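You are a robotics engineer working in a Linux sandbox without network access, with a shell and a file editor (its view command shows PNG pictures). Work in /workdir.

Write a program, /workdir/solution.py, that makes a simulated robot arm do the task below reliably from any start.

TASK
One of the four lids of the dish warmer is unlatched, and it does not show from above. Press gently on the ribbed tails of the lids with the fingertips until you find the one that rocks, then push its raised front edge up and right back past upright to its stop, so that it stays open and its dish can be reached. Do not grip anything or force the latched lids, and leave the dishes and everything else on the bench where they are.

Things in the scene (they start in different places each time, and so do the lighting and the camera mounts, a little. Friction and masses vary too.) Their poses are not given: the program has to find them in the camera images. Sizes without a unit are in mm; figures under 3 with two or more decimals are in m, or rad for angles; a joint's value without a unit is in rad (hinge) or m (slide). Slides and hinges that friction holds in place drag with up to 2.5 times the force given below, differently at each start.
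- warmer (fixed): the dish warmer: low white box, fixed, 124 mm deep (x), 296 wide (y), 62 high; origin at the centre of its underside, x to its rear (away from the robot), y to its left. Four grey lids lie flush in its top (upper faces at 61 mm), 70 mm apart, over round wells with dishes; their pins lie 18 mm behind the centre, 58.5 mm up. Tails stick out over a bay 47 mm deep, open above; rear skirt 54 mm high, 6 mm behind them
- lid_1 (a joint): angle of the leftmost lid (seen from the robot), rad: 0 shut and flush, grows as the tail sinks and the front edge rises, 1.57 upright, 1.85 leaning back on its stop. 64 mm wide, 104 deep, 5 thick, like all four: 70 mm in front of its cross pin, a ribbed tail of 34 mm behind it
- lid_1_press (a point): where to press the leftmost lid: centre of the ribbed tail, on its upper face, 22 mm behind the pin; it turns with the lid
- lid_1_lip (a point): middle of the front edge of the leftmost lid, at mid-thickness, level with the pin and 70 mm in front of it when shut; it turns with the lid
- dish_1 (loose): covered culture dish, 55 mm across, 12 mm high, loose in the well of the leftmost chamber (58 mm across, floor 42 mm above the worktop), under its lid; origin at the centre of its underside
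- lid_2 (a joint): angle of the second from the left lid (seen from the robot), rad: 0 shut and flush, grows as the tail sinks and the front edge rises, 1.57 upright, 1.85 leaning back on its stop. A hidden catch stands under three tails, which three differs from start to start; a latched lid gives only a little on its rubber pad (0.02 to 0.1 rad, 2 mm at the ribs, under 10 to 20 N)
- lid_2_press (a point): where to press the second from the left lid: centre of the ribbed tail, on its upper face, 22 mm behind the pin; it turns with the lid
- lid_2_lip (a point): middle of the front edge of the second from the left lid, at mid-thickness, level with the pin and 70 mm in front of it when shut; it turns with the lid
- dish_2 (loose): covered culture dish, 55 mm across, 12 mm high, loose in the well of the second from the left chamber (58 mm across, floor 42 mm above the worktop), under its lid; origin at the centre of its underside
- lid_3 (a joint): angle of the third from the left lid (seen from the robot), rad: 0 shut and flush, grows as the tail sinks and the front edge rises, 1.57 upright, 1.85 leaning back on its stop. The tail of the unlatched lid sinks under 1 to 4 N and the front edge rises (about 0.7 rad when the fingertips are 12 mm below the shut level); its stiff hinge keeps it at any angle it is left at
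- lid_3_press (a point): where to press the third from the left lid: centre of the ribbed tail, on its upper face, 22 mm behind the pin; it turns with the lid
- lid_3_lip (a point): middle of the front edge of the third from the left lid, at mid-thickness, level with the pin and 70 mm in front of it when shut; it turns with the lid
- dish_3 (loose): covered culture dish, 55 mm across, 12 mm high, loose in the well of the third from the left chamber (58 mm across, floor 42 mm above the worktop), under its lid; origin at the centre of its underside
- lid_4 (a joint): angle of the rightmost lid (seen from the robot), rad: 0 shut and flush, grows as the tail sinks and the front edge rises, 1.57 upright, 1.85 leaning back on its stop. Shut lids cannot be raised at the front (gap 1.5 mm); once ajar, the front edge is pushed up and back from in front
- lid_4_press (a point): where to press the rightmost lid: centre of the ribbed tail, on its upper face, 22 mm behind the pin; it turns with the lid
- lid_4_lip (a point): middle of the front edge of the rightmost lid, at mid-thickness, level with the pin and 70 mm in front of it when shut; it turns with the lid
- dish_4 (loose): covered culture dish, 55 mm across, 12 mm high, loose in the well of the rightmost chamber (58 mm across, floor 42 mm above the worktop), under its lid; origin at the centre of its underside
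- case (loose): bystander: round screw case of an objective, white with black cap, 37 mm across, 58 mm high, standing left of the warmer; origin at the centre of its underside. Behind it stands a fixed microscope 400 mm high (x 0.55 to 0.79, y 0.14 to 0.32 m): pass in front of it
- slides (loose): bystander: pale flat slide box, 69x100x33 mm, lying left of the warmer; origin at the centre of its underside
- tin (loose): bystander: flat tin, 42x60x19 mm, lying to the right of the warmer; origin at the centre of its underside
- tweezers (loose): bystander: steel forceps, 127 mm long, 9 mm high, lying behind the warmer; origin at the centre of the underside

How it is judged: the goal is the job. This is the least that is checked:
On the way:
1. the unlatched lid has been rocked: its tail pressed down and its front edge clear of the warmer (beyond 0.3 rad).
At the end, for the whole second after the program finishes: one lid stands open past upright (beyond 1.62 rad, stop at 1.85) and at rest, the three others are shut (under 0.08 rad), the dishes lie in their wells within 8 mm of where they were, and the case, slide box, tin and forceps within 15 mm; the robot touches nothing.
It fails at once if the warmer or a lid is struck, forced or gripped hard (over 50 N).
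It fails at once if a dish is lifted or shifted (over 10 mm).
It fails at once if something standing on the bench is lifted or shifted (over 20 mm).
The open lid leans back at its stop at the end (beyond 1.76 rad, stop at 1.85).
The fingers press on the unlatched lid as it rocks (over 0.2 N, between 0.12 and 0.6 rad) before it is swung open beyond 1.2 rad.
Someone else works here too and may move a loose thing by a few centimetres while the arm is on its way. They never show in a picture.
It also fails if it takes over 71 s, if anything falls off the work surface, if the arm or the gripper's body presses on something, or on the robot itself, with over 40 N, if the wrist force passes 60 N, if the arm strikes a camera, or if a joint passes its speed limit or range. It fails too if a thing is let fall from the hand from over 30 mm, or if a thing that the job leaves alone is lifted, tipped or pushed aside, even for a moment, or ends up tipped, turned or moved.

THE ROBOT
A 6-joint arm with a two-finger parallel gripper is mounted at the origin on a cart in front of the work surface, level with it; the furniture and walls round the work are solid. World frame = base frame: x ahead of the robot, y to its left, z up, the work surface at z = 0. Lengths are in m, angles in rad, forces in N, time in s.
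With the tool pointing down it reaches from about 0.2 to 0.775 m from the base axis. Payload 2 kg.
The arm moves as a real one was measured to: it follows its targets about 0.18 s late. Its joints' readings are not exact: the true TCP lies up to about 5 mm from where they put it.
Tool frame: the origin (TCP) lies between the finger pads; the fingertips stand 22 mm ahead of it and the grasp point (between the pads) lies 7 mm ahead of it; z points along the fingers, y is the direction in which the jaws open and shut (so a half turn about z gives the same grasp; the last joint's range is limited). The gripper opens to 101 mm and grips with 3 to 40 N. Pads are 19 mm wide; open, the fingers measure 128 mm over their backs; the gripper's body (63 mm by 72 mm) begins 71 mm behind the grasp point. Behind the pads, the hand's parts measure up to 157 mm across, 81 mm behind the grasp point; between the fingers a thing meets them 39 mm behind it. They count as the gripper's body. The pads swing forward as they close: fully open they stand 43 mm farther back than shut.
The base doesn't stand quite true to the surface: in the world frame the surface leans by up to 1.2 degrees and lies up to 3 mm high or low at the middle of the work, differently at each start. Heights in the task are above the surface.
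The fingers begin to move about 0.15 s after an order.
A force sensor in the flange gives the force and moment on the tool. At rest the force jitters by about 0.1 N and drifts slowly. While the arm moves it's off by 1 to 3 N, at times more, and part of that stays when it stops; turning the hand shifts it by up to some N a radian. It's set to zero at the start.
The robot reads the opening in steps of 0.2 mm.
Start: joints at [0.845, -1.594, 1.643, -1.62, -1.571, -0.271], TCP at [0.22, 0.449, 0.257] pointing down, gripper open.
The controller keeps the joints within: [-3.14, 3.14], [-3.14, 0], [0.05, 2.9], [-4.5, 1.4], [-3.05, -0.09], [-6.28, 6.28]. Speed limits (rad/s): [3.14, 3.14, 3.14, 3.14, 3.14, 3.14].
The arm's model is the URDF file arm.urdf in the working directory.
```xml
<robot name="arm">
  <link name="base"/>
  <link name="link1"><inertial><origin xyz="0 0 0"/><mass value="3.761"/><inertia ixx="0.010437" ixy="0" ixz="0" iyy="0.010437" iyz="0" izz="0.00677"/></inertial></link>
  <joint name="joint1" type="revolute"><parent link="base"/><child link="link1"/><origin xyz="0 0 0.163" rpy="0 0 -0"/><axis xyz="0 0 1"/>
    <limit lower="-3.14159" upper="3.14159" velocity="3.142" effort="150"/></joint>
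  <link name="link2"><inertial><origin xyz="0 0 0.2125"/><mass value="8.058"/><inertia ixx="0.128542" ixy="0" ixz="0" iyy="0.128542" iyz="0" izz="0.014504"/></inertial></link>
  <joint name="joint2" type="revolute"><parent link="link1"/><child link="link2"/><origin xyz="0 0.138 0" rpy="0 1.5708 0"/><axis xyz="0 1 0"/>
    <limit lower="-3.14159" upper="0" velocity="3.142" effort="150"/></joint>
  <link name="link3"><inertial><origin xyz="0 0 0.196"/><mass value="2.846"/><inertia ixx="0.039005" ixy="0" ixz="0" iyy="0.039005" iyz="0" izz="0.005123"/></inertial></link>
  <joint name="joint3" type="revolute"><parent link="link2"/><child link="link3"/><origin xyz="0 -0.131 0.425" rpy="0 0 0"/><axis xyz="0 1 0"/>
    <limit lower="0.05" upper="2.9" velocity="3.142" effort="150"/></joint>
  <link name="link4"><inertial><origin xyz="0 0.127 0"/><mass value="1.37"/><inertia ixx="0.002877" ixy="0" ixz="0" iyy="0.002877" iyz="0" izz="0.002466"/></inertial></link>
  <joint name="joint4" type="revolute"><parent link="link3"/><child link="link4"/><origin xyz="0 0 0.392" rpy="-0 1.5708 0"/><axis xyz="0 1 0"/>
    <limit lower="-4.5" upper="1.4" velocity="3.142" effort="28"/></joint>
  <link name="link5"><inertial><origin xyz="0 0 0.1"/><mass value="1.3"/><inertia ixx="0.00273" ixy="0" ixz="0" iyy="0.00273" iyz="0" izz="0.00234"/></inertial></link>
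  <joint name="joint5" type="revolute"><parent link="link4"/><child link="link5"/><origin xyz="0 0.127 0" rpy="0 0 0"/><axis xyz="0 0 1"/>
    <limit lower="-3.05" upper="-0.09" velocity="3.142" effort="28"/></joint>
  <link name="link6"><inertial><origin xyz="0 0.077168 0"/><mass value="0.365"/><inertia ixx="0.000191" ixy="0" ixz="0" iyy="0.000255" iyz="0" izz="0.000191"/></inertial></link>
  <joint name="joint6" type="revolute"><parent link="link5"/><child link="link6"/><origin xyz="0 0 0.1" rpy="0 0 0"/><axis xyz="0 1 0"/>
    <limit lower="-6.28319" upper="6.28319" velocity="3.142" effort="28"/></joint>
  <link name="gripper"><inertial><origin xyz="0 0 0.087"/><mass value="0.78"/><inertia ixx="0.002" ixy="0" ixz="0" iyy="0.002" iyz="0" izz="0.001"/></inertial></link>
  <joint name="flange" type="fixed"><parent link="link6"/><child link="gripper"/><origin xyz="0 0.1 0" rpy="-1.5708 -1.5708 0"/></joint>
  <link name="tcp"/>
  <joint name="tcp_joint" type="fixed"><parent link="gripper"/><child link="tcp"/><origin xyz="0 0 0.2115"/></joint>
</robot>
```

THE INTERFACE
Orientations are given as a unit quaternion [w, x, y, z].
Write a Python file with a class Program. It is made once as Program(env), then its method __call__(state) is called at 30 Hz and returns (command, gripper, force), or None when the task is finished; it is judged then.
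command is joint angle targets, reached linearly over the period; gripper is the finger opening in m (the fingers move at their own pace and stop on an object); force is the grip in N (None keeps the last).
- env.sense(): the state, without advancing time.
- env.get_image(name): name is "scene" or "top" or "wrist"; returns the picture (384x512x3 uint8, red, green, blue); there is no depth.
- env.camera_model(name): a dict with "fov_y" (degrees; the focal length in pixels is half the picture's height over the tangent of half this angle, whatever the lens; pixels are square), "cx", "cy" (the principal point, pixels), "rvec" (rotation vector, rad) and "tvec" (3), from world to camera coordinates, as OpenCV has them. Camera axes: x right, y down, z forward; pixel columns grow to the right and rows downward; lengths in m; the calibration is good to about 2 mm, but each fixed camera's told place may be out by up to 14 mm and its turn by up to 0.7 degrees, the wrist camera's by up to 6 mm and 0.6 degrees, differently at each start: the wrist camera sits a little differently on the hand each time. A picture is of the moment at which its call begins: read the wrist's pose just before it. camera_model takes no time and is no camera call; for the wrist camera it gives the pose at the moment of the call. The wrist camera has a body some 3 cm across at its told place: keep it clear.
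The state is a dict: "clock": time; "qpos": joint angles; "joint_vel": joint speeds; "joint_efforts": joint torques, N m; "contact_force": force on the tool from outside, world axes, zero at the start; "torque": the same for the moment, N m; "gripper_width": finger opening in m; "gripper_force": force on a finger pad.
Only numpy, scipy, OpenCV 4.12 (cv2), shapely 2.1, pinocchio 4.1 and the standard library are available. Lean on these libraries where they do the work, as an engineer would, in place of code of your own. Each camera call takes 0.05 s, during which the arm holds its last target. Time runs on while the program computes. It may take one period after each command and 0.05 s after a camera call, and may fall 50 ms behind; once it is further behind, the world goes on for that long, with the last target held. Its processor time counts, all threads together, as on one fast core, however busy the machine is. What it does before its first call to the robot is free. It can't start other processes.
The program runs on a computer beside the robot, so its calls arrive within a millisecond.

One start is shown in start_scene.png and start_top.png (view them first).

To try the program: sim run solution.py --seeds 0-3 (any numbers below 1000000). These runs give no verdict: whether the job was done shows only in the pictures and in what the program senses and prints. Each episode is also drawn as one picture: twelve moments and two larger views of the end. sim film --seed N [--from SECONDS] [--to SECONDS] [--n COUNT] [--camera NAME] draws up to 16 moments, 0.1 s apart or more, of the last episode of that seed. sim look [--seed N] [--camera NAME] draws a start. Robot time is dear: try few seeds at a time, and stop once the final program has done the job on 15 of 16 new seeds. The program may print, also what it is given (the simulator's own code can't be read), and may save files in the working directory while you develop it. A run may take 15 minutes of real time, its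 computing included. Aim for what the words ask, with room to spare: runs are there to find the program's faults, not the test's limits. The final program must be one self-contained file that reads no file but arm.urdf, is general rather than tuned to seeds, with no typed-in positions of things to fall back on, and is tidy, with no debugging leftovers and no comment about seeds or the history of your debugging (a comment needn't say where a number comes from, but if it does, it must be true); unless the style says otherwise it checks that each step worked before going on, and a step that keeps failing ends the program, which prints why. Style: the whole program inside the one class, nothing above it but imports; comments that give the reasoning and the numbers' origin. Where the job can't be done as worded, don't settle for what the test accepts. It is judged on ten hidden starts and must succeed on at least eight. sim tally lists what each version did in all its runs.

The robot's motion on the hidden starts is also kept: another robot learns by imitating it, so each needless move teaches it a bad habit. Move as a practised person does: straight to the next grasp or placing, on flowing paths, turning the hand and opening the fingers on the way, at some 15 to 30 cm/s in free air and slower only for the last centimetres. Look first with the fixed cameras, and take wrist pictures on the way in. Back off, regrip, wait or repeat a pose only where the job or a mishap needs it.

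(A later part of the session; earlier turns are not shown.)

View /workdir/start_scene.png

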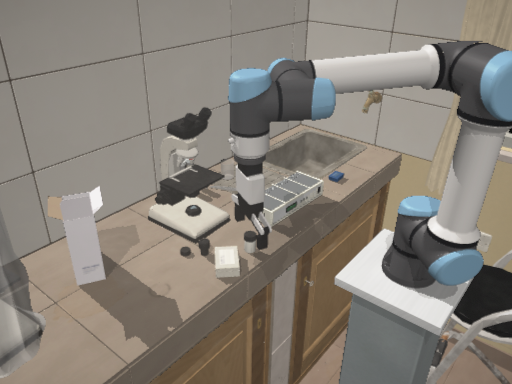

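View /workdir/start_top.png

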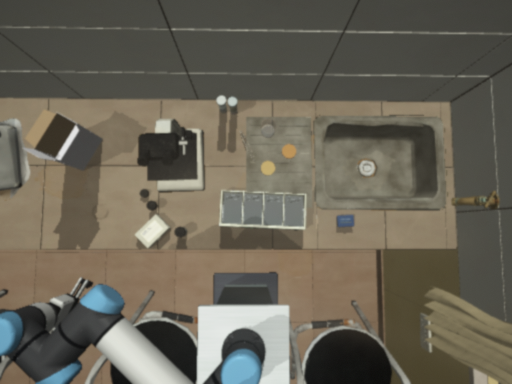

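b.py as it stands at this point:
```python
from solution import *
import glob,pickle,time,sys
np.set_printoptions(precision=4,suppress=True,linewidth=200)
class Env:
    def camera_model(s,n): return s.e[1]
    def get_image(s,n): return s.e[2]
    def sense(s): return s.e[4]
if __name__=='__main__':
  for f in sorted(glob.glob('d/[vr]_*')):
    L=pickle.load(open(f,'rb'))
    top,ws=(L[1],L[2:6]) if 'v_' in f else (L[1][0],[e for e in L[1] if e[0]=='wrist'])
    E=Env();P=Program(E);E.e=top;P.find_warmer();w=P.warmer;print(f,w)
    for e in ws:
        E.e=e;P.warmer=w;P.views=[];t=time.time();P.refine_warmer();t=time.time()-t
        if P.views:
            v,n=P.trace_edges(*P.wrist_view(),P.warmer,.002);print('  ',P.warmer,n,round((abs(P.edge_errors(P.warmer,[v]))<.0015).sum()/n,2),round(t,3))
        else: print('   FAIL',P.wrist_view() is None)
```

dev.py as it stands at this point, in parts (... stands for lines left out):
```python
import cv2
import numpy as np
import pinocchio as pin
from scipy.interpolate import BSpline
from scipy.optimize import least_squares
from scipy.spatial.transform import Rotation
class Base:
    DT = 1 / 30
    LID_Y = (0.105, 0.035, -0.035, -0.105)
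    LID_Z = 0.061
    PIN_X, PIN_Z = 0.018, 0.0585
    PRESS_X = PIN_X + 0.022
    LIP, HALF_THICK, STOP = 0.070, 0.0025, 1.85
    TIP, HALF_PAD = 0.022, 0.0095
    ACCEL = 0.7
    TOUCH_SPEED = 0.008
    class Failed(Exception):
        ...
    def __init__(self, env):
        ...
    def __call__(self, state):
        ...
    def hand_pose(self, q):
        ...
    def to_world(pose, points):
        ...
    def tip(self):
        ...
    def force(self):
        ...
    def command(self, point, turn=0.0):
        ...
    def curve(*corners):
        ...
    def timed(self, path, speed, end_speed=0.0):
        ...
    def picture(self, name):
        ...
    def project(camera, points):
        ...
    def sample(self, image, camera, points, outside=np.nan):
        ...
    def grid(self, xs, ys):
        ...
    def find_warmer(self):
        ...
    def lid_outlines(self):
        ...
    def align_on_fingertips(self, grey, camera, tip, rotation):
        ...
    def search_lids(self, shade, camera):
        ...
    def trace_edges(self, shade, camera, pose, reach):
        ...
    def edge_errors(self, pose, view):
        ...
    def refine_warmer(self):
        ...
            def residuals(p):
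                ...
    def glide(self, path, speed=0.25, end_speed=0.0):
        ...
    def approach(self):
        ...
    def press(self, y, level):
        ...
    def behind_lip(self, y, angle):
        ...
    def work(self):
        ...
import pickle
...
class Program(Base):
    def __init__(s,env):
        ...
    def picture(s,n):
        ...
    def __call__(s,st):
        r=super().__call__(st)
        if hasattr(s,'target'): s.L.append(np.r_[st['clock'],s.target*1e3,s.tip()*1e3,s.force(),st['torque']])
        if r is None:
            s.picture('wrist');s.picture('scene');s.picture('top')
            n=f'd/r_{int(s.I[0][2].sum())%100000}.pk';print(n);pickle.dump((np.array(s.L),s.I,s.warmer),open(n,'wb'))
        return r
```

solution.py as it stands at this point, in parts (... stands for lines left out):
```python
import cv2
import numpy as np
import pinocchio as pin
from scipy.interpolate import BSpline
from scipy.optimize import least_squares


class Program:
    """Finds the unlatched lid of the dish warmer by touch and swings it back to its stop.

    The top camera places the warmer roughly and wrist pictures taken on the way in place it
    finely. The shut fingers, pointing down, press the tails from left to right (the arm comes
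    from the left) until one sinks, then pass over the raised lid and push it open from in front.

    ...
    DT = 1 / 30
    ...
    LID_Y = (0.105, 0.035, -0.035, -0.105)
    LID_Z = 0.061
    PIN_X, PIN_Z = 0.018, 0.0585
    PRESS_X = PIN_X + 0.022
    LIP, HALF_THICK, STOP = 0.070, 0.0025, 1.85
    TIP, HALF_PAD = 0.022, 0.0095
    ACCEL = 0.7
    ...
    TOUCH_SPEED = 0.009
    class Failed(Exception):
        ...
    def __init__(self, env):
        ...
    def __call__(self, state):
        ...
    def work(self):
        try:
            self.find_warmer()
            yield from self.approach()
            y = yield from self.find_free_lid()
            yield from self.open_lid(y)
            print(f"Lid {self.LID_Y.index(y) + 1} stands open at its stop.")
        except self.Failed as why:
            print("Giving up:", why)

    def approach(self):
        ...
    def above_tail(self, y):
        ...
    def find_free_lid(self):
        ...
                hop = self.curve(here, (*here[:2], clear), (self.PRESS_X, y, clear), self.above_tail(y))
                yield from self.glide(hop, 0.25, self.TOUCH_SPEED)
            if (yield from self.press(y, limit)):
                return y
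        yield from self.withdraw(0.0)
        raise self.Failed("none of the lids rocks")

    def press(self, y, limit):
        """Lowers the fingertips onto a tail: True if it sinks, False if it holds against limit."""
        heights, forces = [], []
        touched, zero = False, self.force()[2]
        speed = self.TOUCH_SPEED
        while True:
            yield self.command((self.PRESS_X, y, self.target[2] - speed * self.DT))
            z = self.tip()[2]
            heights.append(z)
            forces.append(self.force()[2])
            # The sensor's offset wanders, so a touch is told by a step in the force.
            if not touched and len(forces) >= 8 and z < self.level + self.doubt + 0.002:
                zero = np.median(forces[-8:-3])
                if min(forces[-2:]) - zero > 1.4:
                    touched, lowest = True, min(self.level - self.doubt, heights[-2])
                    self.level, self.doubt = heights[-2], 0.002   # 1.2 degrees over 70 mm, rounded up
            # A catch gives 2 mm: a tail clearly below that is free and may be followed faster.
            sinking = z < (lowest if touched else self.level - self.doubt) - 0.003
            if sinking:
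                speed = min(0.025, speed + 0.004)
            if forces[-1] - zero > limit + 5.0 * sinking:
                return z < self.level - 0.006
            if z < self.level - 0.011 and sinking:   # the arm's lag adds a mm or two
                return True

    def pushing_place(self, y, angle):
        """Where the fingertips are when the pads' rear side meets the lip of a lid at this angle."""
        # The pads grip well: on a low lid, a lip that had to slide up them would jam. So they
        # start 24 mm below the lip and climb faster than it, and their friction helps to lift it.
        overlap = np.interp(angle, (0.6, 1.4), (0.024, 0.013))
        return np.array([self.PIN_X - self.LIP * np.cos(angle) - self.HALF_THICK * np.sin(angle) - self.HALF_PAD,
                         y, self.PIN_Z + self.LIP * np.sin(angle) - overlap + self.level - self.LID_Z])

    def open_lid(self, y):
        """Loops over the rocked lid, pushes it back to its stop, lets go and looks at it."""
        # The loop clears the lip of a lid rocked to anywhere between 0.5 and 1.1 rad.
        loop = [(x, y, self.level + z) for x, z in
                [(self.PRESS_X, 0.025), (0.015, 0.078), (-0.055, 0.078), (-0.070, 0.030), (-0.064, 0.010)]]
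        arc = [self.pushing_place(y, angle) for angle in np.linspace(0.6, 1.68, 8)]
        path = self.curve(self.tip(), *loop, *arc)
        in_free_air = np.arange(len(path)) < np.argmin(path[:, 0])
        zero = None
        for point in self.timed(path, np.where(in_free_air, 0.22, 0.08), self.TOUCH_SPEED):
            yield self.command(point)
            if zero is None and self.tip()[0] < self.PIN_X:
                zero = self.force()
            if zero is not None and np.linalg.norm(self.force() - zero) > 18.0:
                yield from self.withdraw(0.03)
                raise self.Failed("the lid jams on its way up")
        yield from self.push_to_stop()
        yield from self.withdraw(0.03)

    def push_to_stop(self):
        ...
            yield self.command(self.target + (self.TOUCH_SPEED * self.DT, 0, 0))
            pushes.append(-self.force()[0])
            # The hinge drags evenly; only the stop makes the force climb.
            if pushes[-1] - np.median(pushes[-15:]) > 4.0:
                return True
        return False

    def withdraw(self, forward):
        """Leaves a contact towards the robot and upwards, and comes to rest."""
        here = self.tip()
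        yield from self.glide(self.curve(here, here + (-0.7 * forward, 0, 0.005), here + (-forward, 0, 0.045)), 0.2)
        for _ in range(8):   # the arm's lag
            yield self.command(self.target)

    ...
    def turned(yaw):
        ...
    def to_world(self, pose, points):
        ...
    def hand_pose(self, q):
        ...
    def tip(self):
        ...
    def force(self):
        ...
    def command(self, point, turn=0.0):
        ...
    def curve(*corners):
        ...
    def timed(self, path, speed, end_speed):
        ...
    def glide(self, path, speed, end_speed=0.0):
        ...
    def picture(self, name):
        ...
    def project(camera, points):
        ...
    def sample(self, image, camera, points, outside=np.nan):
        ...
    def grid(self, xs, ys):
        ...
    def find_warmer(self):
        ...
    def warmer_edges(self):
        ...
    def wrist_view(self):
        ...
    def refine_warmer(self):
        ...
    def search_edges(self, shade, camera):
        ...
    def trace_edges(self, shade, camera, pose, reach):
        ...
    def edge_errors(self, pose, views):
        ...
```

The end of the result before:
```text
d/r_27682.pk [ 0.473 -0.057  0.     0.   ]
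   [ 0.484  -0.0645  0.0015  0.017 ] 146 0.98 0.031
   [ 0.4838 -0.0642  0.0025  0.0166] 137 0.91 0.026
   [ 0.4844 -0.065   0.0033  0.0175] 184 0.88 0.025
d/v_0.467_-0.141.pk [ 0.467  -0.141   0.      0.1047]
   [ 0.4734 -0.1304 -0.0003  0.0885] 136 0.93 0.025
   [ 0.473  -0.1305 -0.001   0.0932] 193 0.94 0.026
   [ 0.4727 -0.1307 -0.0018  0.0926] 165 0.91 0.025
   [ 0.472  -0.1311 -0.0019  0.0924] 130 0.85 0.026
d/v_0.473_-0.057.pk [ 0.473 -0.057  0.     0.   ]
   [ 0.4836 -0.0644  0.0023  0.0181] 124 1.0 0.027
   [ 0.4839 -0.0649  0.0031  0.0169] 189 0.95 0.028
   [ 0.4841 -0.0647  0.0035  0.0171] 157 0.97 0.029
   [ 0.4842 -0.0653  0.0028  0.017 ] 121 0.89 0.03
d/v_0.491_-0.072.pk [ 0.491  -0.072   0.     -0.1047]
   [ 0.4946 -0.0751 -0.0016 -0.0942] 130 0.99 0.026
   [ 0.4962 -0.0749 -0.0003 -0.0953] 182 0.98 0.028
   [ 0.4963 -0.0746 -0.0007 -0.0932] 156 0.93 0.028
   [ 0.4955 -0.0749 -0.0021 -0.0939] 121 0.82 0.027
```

```bash
cd /workdir; cat > mk.sh <<'E'
# wraps solution.py with a logger
sed 's/^class Program:/class Base:/' solution.py > dev.py
cat >> dev.py <<'F'

import pickle
np.set_printoptions(precision=4,suppress=True,linewidth=200)
class Program(Base):
    def __init__(s,env):
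        super().__init__(env);s.L=[];s.I=[]
    def picture(s,n):
        st=s.env.sense();c=s.env.camera_model(n);r=super().picture(n);s.I.append((n,c,r[0],None,st));return r
    def refine_warmer(s):
        super().refine_warmer();print('view',len(s.views),s.warmer)
    def press(s,y,l):
        r=yield from super().press(y,l);print('press',y,r,'level %.1f z %.1f F %.1f t %.1f'%(s.level*1e3,s.tip()[2]*1e3,s.force()[2],s.state['clock']));return r
    def push_to_stop(s):
        r=yield from super().push_to_stop();print('stop',r,s.tip(),s.state['clock']);return r
    def __call__(s,st):
        r=super().__call__(st)
        if s.target is not None: s.L.append(np.r_[st['clock'],s.target*1e3,s.tip()*1e3,s.force(),st['torque']])
        if r is None: s.picture('wrist')
        if r is None or np.linalg.norm(st['contact_force'])>35:
            n=f'd/r_{int(s.I[0][2].sum())%100000}.pk';print(n);pickle.dump((np.array(s.L),s.I,s.warmer),open(n,'wb'))
        return r
F
E
cat > pl.py <<'E'
import pickle,sys,glob,os,numpy as np,cv2
fs=sorted(glob.glob('d/r_*'),key=os.path.getmtime)[-int(sys.argv[1]):];R=[]
for f in fs:
    L,I,_=pickle.load(open(f,'rb'));im=np.full((300,1300,3),255,np.uint8)
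    for v in range(-20,21,5): cv2.line(im,(0,150-7*v),(1000,150-7*v),(220,)*3);cv2.putText(im,str(v),(0,150-7*v),0,.4,(0,0,0))
    for y,c in [(L[:,7]*7,(0,0,255)),(L[:,8]*7,(0,160,0)),(L[:,9]*7,(255,0,0)),((L[:,6]-61)*2,(0,0,0)),(L[:,4]*2,(160,160,160))]:
        cv2.polylines(im,[np.c_[L[:,0]*65,150-y].astype(np.int32)],0,c,1,16)
    cv2.polylines(im,[np.c_[1180+L[:,4]*2,380-L[:,6]*2].astype(np.int32)[60:]],0,(0,0,0),1,16);cv2.circle(im,(1216,263),140,(0,0,255))
    cv2.putText(im,f,(30,20),0,.5,(0,0,0));R.append(np.hstack([im,cv2.resize(I[-1][2][...,::-1],(400,300))]))
cv2.imwrite('m.png',np.vstack(R))
E
sh mk.sh; sim run dev.py --seeds 0-3; python3 pl.py 4
```

View /workdir/m.png

```text
seed 0: ran (10.97 s)
  peaks (forces smoothed over 0.04 s; joint_speed as a share of its limit): {'wrist_N': 7.1, 'joint_speed': 0.23}
  printed:
    view 1 [ 0.4906 -0.1212  0.0029 -0.1975]
    view 2 [ 0.4905 -0.1214  0.0025 -0.198 ]
    press 0.105 True level 63.4 z 51.7 F 4.7 t 5.2
    stop True [0.0215 0.105  0.1172] 8.75
    Lid 1 stands open at its stop.
    d/r_77572.pk
seed 1: ran (15.33 s)
  peaks (forces smoothed over 0.04 s; joint_speed as a share of its limit): {'wrist_N': 15.41, 'joint_speed': 0.25}
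  printed:
    view 1 [ 0.4866 -0.06    0.0042  0.176 ]
    view 2 [ 0.4865 -0.0597  0.0043  0.1755]
    press 0.105 False level 59.5 z 58.6 F 10.4 t 4.1
    press 0.035 False level 59.4 z 58.3 F 12.8 t 5.6
    press -0.035 False level 59.1 z 58.3 F 12.1 t 7.1
    press -0.105 True level 59.0 z 47.6 F 6.8 t 9.4
    stop True [ 0.022  -0.105   0.1129] 13.1167
    Lid 4 stands open at its stop.
    d/r_85287.pk
seed 2: ran (13.6 s)
  peaks (forces smoothed over 0.04 s; joint_speed as a share of its limit): {'wrist_N': 14.15, 'joint_speed': 0.25}
  printed:
    view 1 [ 0.4732 -0.1322 -0.002   0.0315]
    view 2 [ 0.4729 -0.1321 -0.0021  0.0311]
    press 0.105 False level 64.6 z 63.5 F 12.1 t 3.9
    press 0.035 False level 63.7 z 62.7 F 10.6 t 5.4
    press -0.035 True level 62.7 z 51.3 F 6.3 t 7.8
    stop True [ 0.0215 -0.035   0.1165] 11.3833
    Lid 3 stands open at its stop.
    d/r_87257.pk
seed 3: ran (10.97 s)
  peaks (forces smoothed over 0.04 s; joint_speed as a share of its limit): {'wrist_N': 7.14, 'joint_speed': 0.27}
  printed:
    view 1 [ 0.4727 -0.1299 -0.001   0.0916]
    view 2 [ 0.4727 -0.1298 -0.0011  0.0924]
    press 0.105 True level 60.7 z 49.1 F 4.7 t 5.4
    stop True [0.0194 0.105  0.1145] 8.75
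    Lid 1 stands open at its stop.
    d/r_38236.pk
seed 0 drawn, picture: /workdir/pics/film_11_0.png
seed 1 drawn, picture: /workdir/pics/film_11_1.png
seed 2 drawn, picture: /workdir/pics/film_11_2.png
seed 3 drawn, picture: /workdir/pics/film_11_3.png
4 run
```

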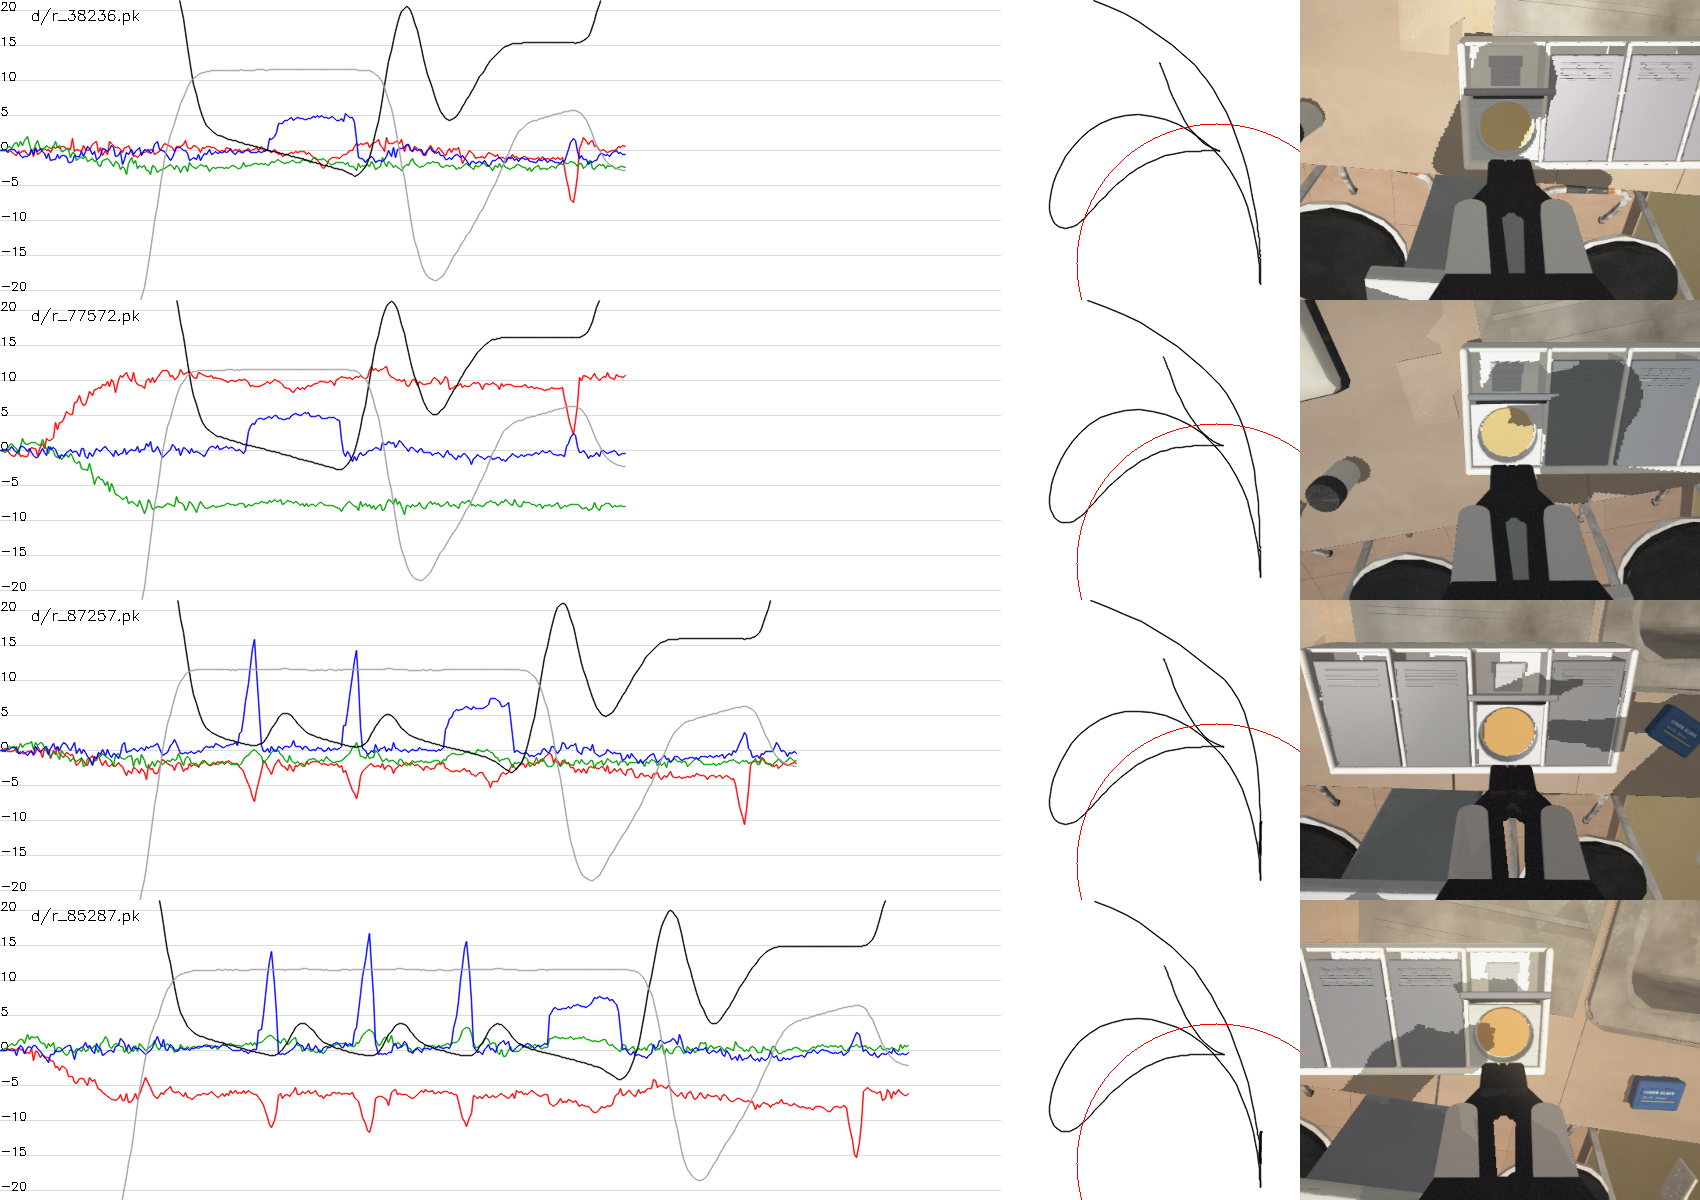

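```bash
cd /workdir; python3 - <<'E'
s=open('solution.py').read()
def between(a,b,new):
    global s
    i=s.index(a);j=s.index(b,i);s=s[:i]+new+s[j:]
between('    def press(self','    def pushing_place','''    def press(self, y, limit):
        """Lowers the fingertips onto a tail: True if it sinks, False if it holds against limit."""
        heights, forces = [], []
        speed = self.TOUCH_SPEED
        while True:
            yield self.command((self.PRESS_X, y, self.target[2] - speed * self.DT))
            z = self.tip()[2]
            heights.append(z)
            forces.append(self.force()[2])
            # The sensor's offset wanders, so the touch is told by the step that it leaves.
            start, zero, step = self.find_step(forces)
            level = heights[start] if step > 1.2 else self.level - self.doubt / 2
            # A catch gives 2 mm: a tail clearly below that is free and may be followed faster.
            sinking = z < min(level, self.level - self.doubt) - 0.003
            if sinking:
                speed = min(0.025, speed + 0.004)
            # On a tilted tail the pads' friction adds to the load, so more is allowed there.
            held = forces[-1] - zero > (limit + 5.0 if sinking else limit)
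            # With the arm's run-on, 11 mm become the 12 mm that rock the lid by 0.7 rad.
            if held or (sinking and z < level - 0.011):
                self.level, self.doubt = level, 0.002   # the bench's lean over 70 mm, rounded up
                return z < level - 0.006

    @staticmethod
    def find_step(values):
        """Least-squares fit of one upward step: its index, the mean before it and its size."""
        n = len(values)
        if n < 6:
            return 0, values[0], 0.0
        splits, sums = np.arange(5, n), np.cumsum(values)
        before = sums[splits - 1] / splits
        steps = (sums[-1] - sums[splits - 1]) / (n - splits) - before
        best = np.argmax(steps * np.sqrt(splits * (n - splits)))
        return splits[best], before[best], steps[best]

''')
between('    def open_lid(self','    def withdraw','''    def swing_lid(self, y):
        """Loops over the rocked lid and pushes its lip up and back to just past upright."""
        # The loop clears the lip of a lid rocked to anywhere between 0.6 and 1.1 rad.
        loop = [(x, y, self.level + z) for x, z in
                [(self.PRESS_X, 0.025), (0.015, 0.078), (-0.055, 0.078), (-0.070, 0.030), (-0.064, 0.010)]]
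        arc = [self.pushing_place(y, angle) for angle in np.linspace(0.6, 1.70, 8)]
        path = self.curve(self.tip(), *loop, *arc)
        in_free_air = np.arange(len(path)) < np.argmin(path[:, 0])
        zero = None
        for point in self.timed(path, np.where(in_free_air, 0.22, 0.08), self.TOUCH_SPEED):
            yield self.command(point)
            if zero is None and self.tip()[0] < self.PIN_X:   # over the pin, touching nothing
                zero = self.force()
            if zero is not None and np.linalg.norm(self.force() - zero) > 15.0:
                yield from self.withdraw(0.03)
                raise self.Failed("the lid jams on its way up")

    def seat_lid(self, y):
        """Pushes the lid onto its stop, lets go and checks it; pushes again only if it is short."""
        ready = self.target
        for attempt in range(2):
            if attempt:
                here = self.tip()
                path = self.curve(here, (here[0] - 0.01, y, ready[2]), ready)
                yield from self.glide(path, 0.08, self.TOUCH_SPEED)
            felt = yield from self.push_to_stop()
            yield from self.withdraw(0.03)
            angle = self.open_angle(y)
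            # The picture decides, as it is taken after letting go; failing that, the touch does.
            if angle is None and felt:
                return "stop felt, lip not made out"
            if angle is not None and angle > self.STOP - 0.07:
                return f"seen at {angle:.2f} rad"
        raise self.Failed("the lid does not stand at its stop after two pushes")

    def push_to_stop(self):
        """Creeps to the rear; True if the lid is felt to meet its stop where that should be."""
        # Past upright it is the fingertips' rear edge that bears on the lid's underside.
        height = self.target[2] - (self.level - self.HALF_THICK)
        at_stop = self.PIN_X - height / np.tan(self.STOP) - self.HALF_THICK / np.sin(self.STOP) - self.HALF_PAD
        pushes = []
        while self.target[0] < at_stop + 0.010:
            yield self.command(self.target + (self.TOUCH_SPEED * self.DT, 0, 0))
            pushes.append(-self.force()[0])
            # The hinge drags evenly; only the stop makes the force climb.
            if pushes[-1] - np.median(pushes[-15:]) > 4.0:
                return self.tip()[0] > at_stop - 0.005
        return False

''')
s=s.replace('''            yield from self.open_lid(y)
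            print(f"Lid {self.LID_Y.index(y) + 1} stands open at its stop.")
''','''            yield from self.swing_lid(y)
            evidence = yield from self.seat_lid(y)
            print(f"Lid {self.LID_Y.index(y) + 1} stands open ({evidence}).")
''')
s+='''
    def open_angle(self, y):
        """The angle of a standing lid, whose lip the wrist camera sees as a dark bar; or None."""
        seen = self.wrist_view()
        if seen is None:
            return None
        angles = np.arange(1.2, 2.0, 0.01)[:, None]
        # The lip's ends are used: they show against the white walls, not the dish or the catch.
        ys = y + np.r_[np.linspace(-0.031, -0.020, 16), np.linspace(0.020, 0.031, 16)]

        def shade_at(offset):
            x = self.PIN_X - self.LIP * np.cos(angles) + offset * np.sin(angles)
            z = self.PIN_Z + self.LIP * np.sin(angles) + offset * np.cos(angles)
            return self.sample(*seen, self.to_world(self.warmer, np.stack(np.broadcast_arrays(x, ys, z), axis=-1)))

        rises = [shade_at(side * (self.HALF_THICK + 0.001)) - shade_at(side * (self.HALF_THICK - 0.001))
                 for side in (-1, 1)]
        contrast = np.nan_to_num(np.tanh(np.array(rises) / 0.15)).mean(axis=(0, 2))
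        return angles[np.argmax(contrast), 0] if contrast.max() > 0.55 else None
'''
open('solution.py','w').write(s)
E
cat > e.py <<'E'
from b import *
src=open('solution.py').read().replace("        return angles[np","        print(np.round(contrast[::3],1),contrast.max())\n        return angles[np");exec(src)
ims=[]
for f in sorted(glob.glob('d/r_*')):
    L,I,w=pickle.load(open(f,'rb'));E=Env();E.e=I[-1];P=Program(E);P.warmer=w;print(f,P.open_angle(L[-1,2]/1e3));ims.append(cv2.resize(I[-1][2][40:200,180:350],None,fx=2,fy=2))
cv2.imwrite('m.png',np.hstack(ims[:6])[...,::-1])
E
python3 e.py
```

View /workdir/m.png

```text
d/r_27682.pk None
[ 0.   0.  -0.  -0.   0.  -0.   0.   0.   0.  -0.  -0.1 -0.2 -0.   0.1  0.1 -0.  -0.  -0.2 -0.1  0.4  0.3  0.3 -0.1 -0.4 -0.  -0.  -0. ] 0.48577374
d/r_38236.pk None
[-0.   0.1  0.  -0.1  0.   0.1  0.  -0.1  0.  -0.  -0.1  0.   0.1 -0.  -0.  -0.  -0.  -0.1 -0.3  0.3  0.5 -0.4 -0.2  0.3 -0.1  0.  -0.1] 0.61125445
d/r_77572.pk 1.7900000000000005
[-0.  -0.  -0.  -0.  -0.   0.   0.1  0.   0.1  0.   0.1  0.1 -0.1 -0.2 -0.1 -0.  -0.  -0.  -0.2 -0.3  0.5  0.2 -0.2 -0.2  0.4 -0.1  0.1] 0.6574534
d/r_85287.pk 1.8100000000000005
[ 0.   0.  -0.1 -0.1  0.   0.   0.   0.   0.1  0.1 -0.  -0.   0.1  0.  -0.1 -0.2  0.  -0.1 -0.3  0.2  0.2 -0.4 -0.2  0.5 -0.1  0.   0.1] 0.50080895
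d/r_87257.pk None
```

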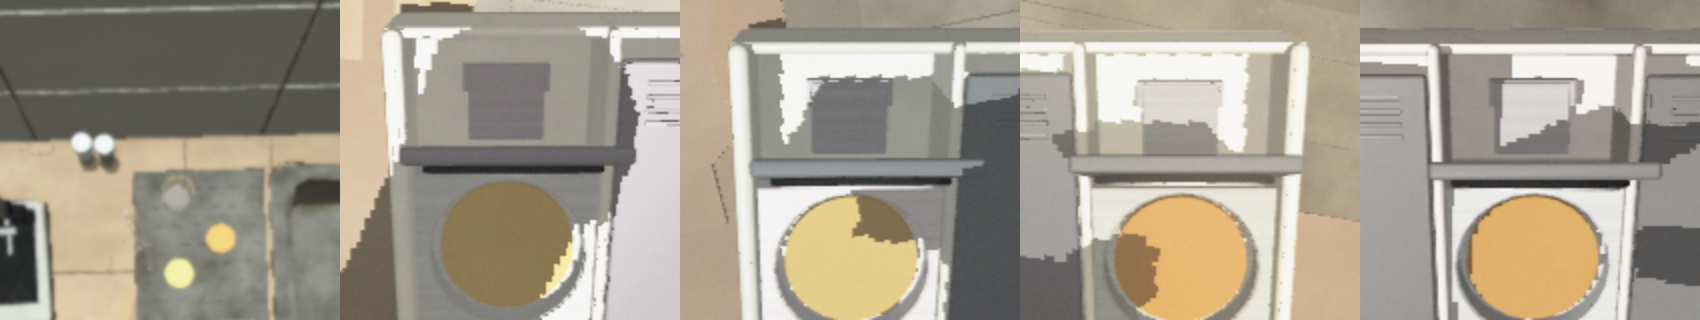

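```bash
cd /workdir; cat > e2.py <<'E'
from b import *
ims=[]
for f in sorted(glob.glob('d/r_*'))[1:5]:
    L,I,w=pickle.load(open(f,'rb'));E=Env();E.e=I[-1];P=Program(E);P.warmer=w;y=L[-1,2]/1e3;sh,cam=P.wrist_view()
    im=cv2.resize(I[-1][2][90:150,190:340],None,fx=6,fy=6,interpolation=cv2.INTER_CUBIC)
    a=1.85
    for o in(-.0025,.0025):
        for dy in np.linspace(-.032,.032,5):
            p=P.project(cam,P.to_world(w,np.array([.018-.07*np.cos(a)+o*np.sin(a),y+dy,.0585+.07*np.sin(a)+o*np.cos(a)])))
            cv2.circle(im,((p-(190,90)+.5)*6).astype(int),3,(255,0,0),-1)
    ims.append(im);print(f,(cam['place']-w[:3])@P.turned(w[3]))
cv2.imwrite('m.png',np.vstack([np.hstack(ims[:2]),np.hstack(ims[2:])])[...,::-1])
E
python3 e2.py; sim film --seed 2 --from 11.0 --to 12.1 --n 12 --camera wrist
```

View /workdir/m.png

```text
d/r_38236.pk [0.0868 0.1116 0.3319]
d/r_77572.pk [0.0921 0.1131 0.3332]
d/r_85287.pk [ 0.0916 -0.1028  0.3292]
d/r_87257.pk [ 0.092  -0.0274  0.3325]
picture: /workdir/pics/part_0_2.png
```

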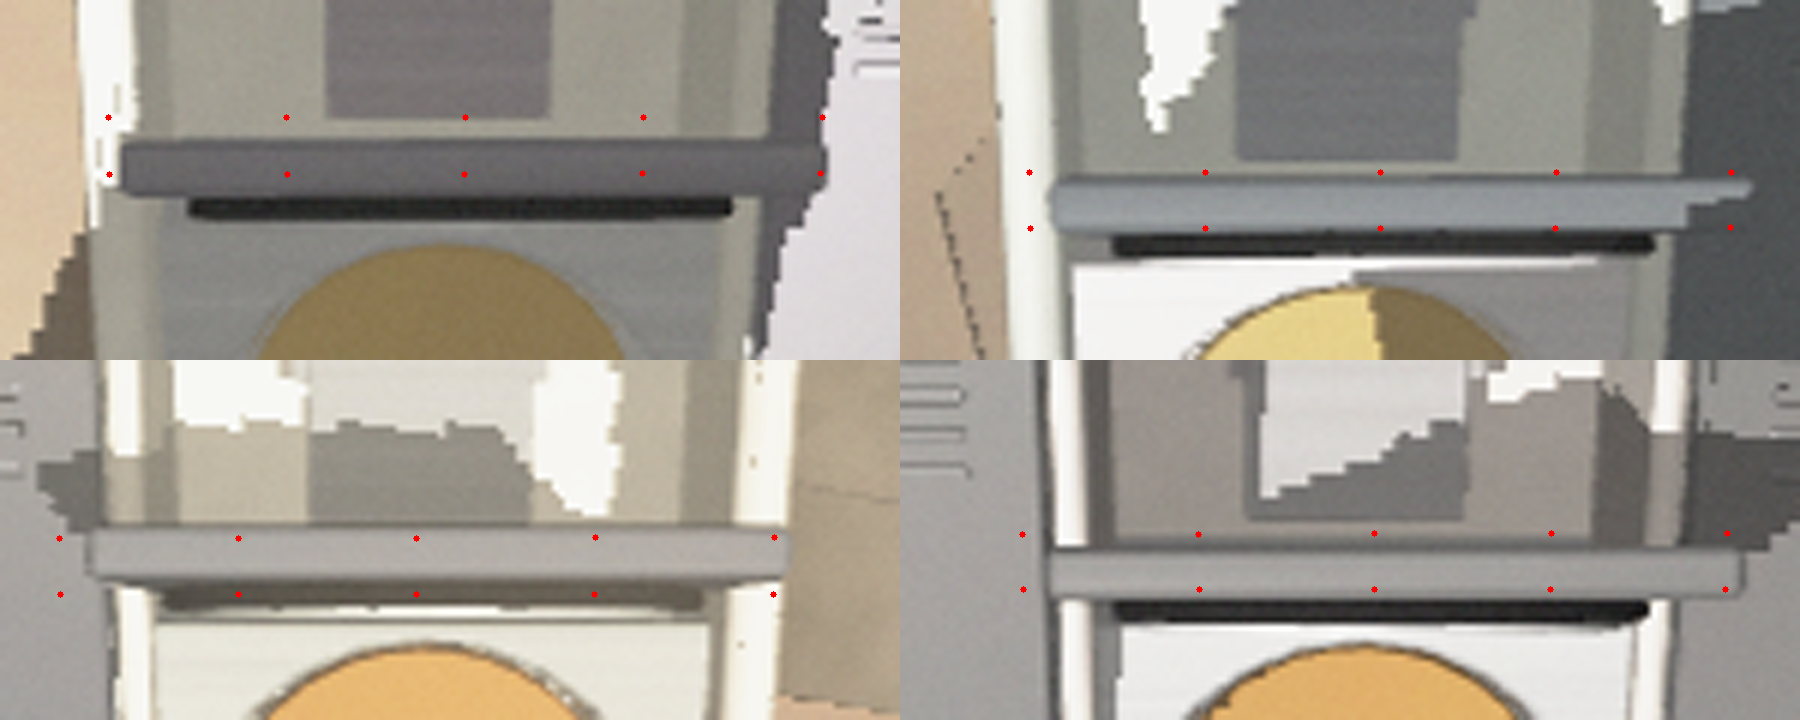

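```bash
cd /workdir; python3 - <<'E'
s=open('solution.py').read()
s=s[:s.index('    def open_angle')]+'''    def open_angle(self, y):
        """The angle of a standing lid, whose lip the wrist camera sees as a plain bar; or None."""
        seen = self.wrist_view()
        if seen is None:
            return None
        angles = np.arange(1.2, 2.0, 0.005)[:, None]
        ys = y + np.linspace(-0.029, 0.029, 40)

        def shade_at(offset):
            x = self.PIN_X - self.LIP * np.cos(angles) + offset * np.sin(angles)
            z = self.PIN_Z + self.LIP * np.sin(angles) + offset * np.cos(angles)
            return self.sample(*seen, self.to_world(self.warmer, np.stack(np.broadcast_arrays(x, ys, z), axis=-1)))

        def edge_at(offset):   # of either sign: the bar is lighter or darker as the light falls
            change = abs(shade_at(offset + 0.0004) - shade_at(offset - 0.0004))
            return np.nan_to_num(np.tanh(change / 0.08)).mean(axis=1)

        bar = np.minimum(edge_at(-0.0022), edge_at(0.0022)) - edge_at(0.0)
        return angles[np.argmax(bar), 0] if bar.max() > 0.35 else None
'''
open('solution.py','w').write(s)
E
cat > e.py <<'E'
from b import *
src=open('solution.py').read().replace("        return angles[np","        print('  best %.2f rival %.2f'%(bar.max(),bar[abs(np.arange(len(bar))-bar.argmax())>6].max()));return angles[np");exec(src)
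for f in sorted(glob.glob('d/r_*')):
    L,I,w=pickle.load(open(f,'rb'));E=Env();E.e=[e for e in I if e[0]=='wrist'][-1];P=Program(E);P.warmer=w if len(w)==4 else np.array([.484,-.0645,.002,.017]);print(f,P.open_angle(L[-1,2]/1e3))
E
python3 e.py
```

```text
  best 0.76 rival 0.30
d/r_27682.pk 1.854999999999986
  best 0.72 rival 0.08
d/r_38236.pk 1.8299999999999865
  best 0.81 rival 0.18
d/r_77572.pk 1.8349999999999864
  best 0.82 rival 0.18
d/r_85287.pk 1.8599999999999859
  best 0.82 rival 0.07
d/r_87257.pk 1.8299999999999865
```

```bash
cd /workdir; sed -i 's/bar.max() > 0.35/bar.max() > 0.45/' solution.py; cat > f.py <<'E'
from solution import *
for w in [(.47,-.04,0,.2),(.51,-.04,0,.22),(.51,-.04,0,-.22),(.52,-.02,0,.22),(.45,-.15,0,0)]:
    P=Program(None);P.warmer=np.array(w);P.views=[0,0];P.state={'qpos':np.array([0.845,-1.594,1.643,-1.62,-1.571,-0.271])};m=[9,9];q0=P.state['qpos'];vm=0
    for q,_,_ in P.approach():
        t,R=P.hand_pose(q);vm=max(vm,abs(q-q0).max()*30);q0=q
        for k,(o,r) in enumerate([((.0954,-.006,-.174),.02),((0,-.06,-.1),.035)]):
            p=t+R@o;m[k]=min(m[k],np.hypot(max(.55-p[0],0),max(.14-p[1],p[1]-.32,0))-r)
    print(w,np.round(m,3),round(vm,2))
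E
python3 f.py; sim run solution.py --seeds 100-105
```

```text
(0.47, -0.04, 0, 0.2) [0.024 0.039] 0.8
(0.51, -0.04, 0, 0.22) [0.022 0.003] 0.75
(0.51, -0.04, 0, -0.22) [ 0.013 -0.013] 0.67
(0.52, -0.02, 0, 0.22) [ 0.002 -0.008] 0.73
(0.45, -0.15, 0, 0) [0.116 0.104] 0.87
seed 100: ran (13.18 s)
  peaks (forces smoothed over 0.04 s; joint_speed as a share of its limit): {'wrist_N': 32.21, 'joint_speed': 0.26}
  printed:
    Giving up: the lid jams on its way up
seed 101: ran (14.87 s)
  peaks (forces smoothed over 0.04 s; joint_speed as a share of its limit): {'wrist_N': 15.42, 'joint_speed': 0.24}
  printed:
    Lid 4 stands open (seen at 1.80 rad).
seed 102: ran (11.0 s)
  peaks (forces smoothed over 0.04 s; joint_speed as a share of its limit): {'wrist_N': 7.67, 'joint_speed': 0.24}
  printed:
    Lid 1 stands open (seen at 1.83 rad).
seed 103: ran (10.9 s)
  peaks (forces smoothed over 0.04 s; joint_speed as a share of its limit): {'wrist_N': 7.68, 'joint_speed': 0.26}
  printed:
    Lid 1 stands open (seen at 1.83 rad).
seed 104: ran (13.67 s)
  peaks (forces smoothed over 0.04 s; joint_speed as a share of its limit): {'wrist_N': 13.42, 'joint_speed': 0.23}
  printed:
    Lid 3 stands open (seen at 1.85 rad).
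seed 105: ran (13.27 s)
  peaks (forces smoothed over 0.04 s; joint_speed as a share of its limit): {'wrist_N': 14.55, 'joint_speed': 0.23}
  printed:
    Lid 3 stands open (seen at 1.80 rad).
seed 100 drawn, picture: /workdir/pics/film_17_100.png
seed 101 drawn, picture: /workdir/pics/film_17_101.png
seed 102 drawn, picture: /workdir/pics/film_17_102.png
seed 103 drawn, picture: /workdir/pics/film_17_103.png
seed 104 drawn, picture: /workdir/pics/film_17_104.png
seed 105 drawn, picture: /workdir/pics/film_17_105.png
6 run
```

View /workdir/pics/film_17_100.png

```bash
cd /workdir; sh mk.sh; sim run dev.py --seeds 100-101; python3 pl.py 2
```

View /workdir/m.png

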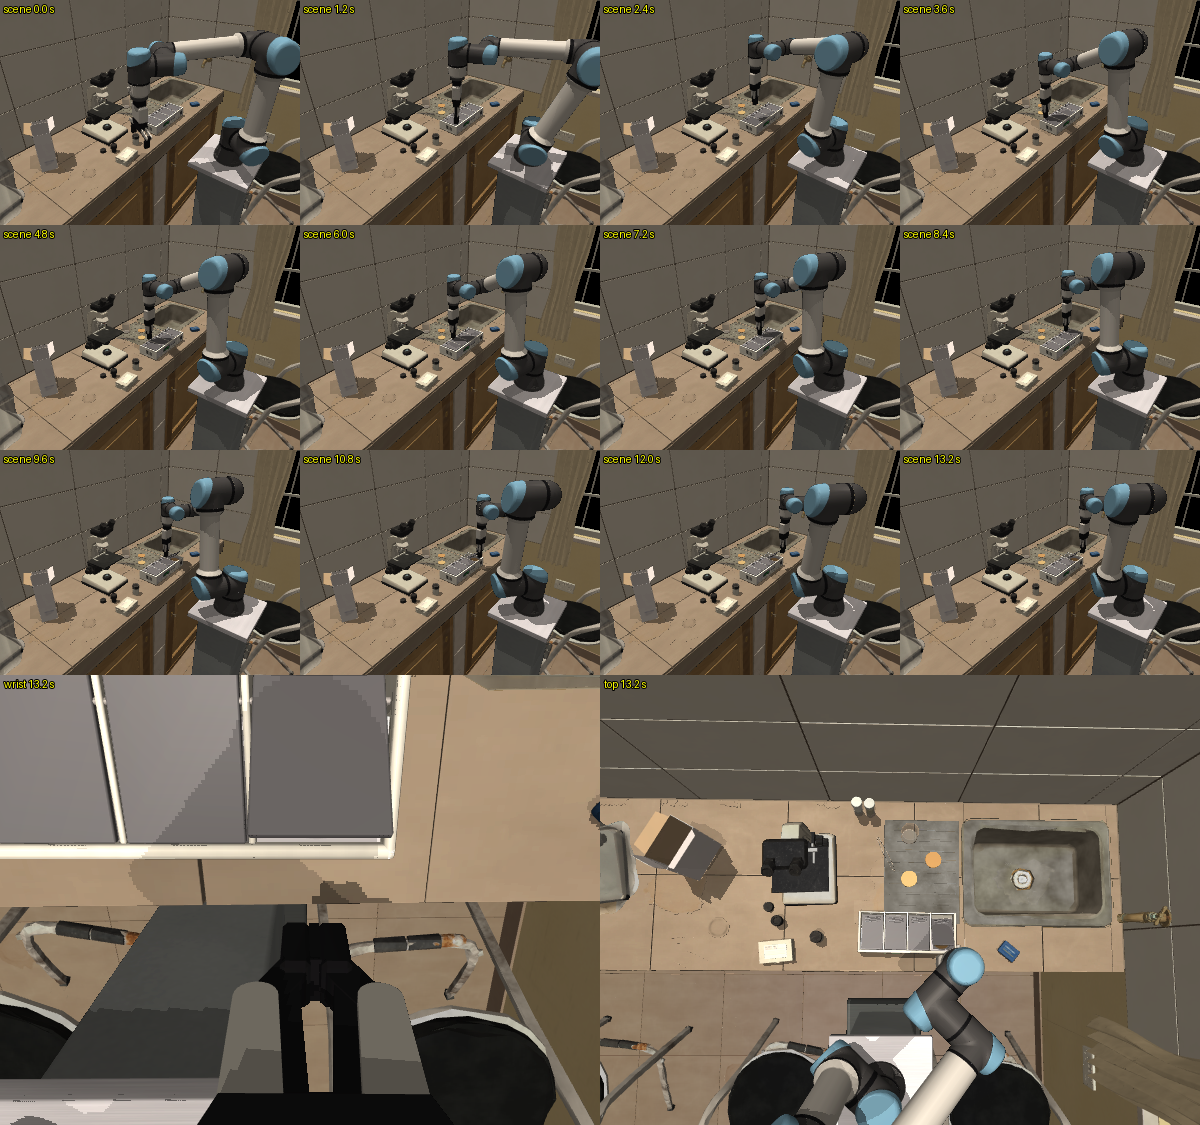

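```text
seed 100: ran (13.23 s)
  peaks (forces smoothed over 0.04 s; joint_speed as a share of its limit): {'wrist_N': 32.21, 'joint_speed': 0.26}
  printed:
    view 1 [ 0.4766 -0.0793  0.0024 -0.0264]
    view 2 [ 0.4766 -0.0788  0.0028 -0.0272]
    press 0.105 False level 59.3 z 58.4 F 11.9 t 4.3
    press 0.035 False level 59.3 z 58.7 F 11.0 t 5.7
    press -0.035 False level 59.4 z 58.8 F 12.4 t 7.2
    press -0.105 True level 60.3 z 48.8 F 5.2 t 9.4
    d/r_59363.pk
    d/r_59363.pk
    d/r_59363.pk
    Giving up: the lid jams on its way up
    d/r_59363.pk
seed 101: ran (14.92 s)
  peaks (forces smoothed over 0.04 s; joint_speed as a share of its limit): {'wrist_N': 15.42, 'joint_speed': 0.24}
  printed:
    view 1 [ 0.5018 -0.1134  0.0002  0.0331]
    view 2 [ 0.5016 -0.1136  0.0005  0.0323]
    press 0.105 False level 59.0 z 58.7 F 11.8 t 4.4
    press 0.035 False level 59.7 z 59.1 F 12.5 t 5.8
    press -0.035 False level 60.4 z 59.8 F 12.1 t 7.1
    press -0.105 True level 61.0 z 49.6 F 6.3 t 9.4
    stop True [ 0.0192 -0.105   0.1146] 12.65
    Lid 4 stands open (seen at 1.80 rad).
    d/r_68823.pk
seed 100 drawn, picture: /workdir/pics/film_19_100.png
seed 101 drawn, picture: /workdir/pics/film_19_101.png
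2 run
```

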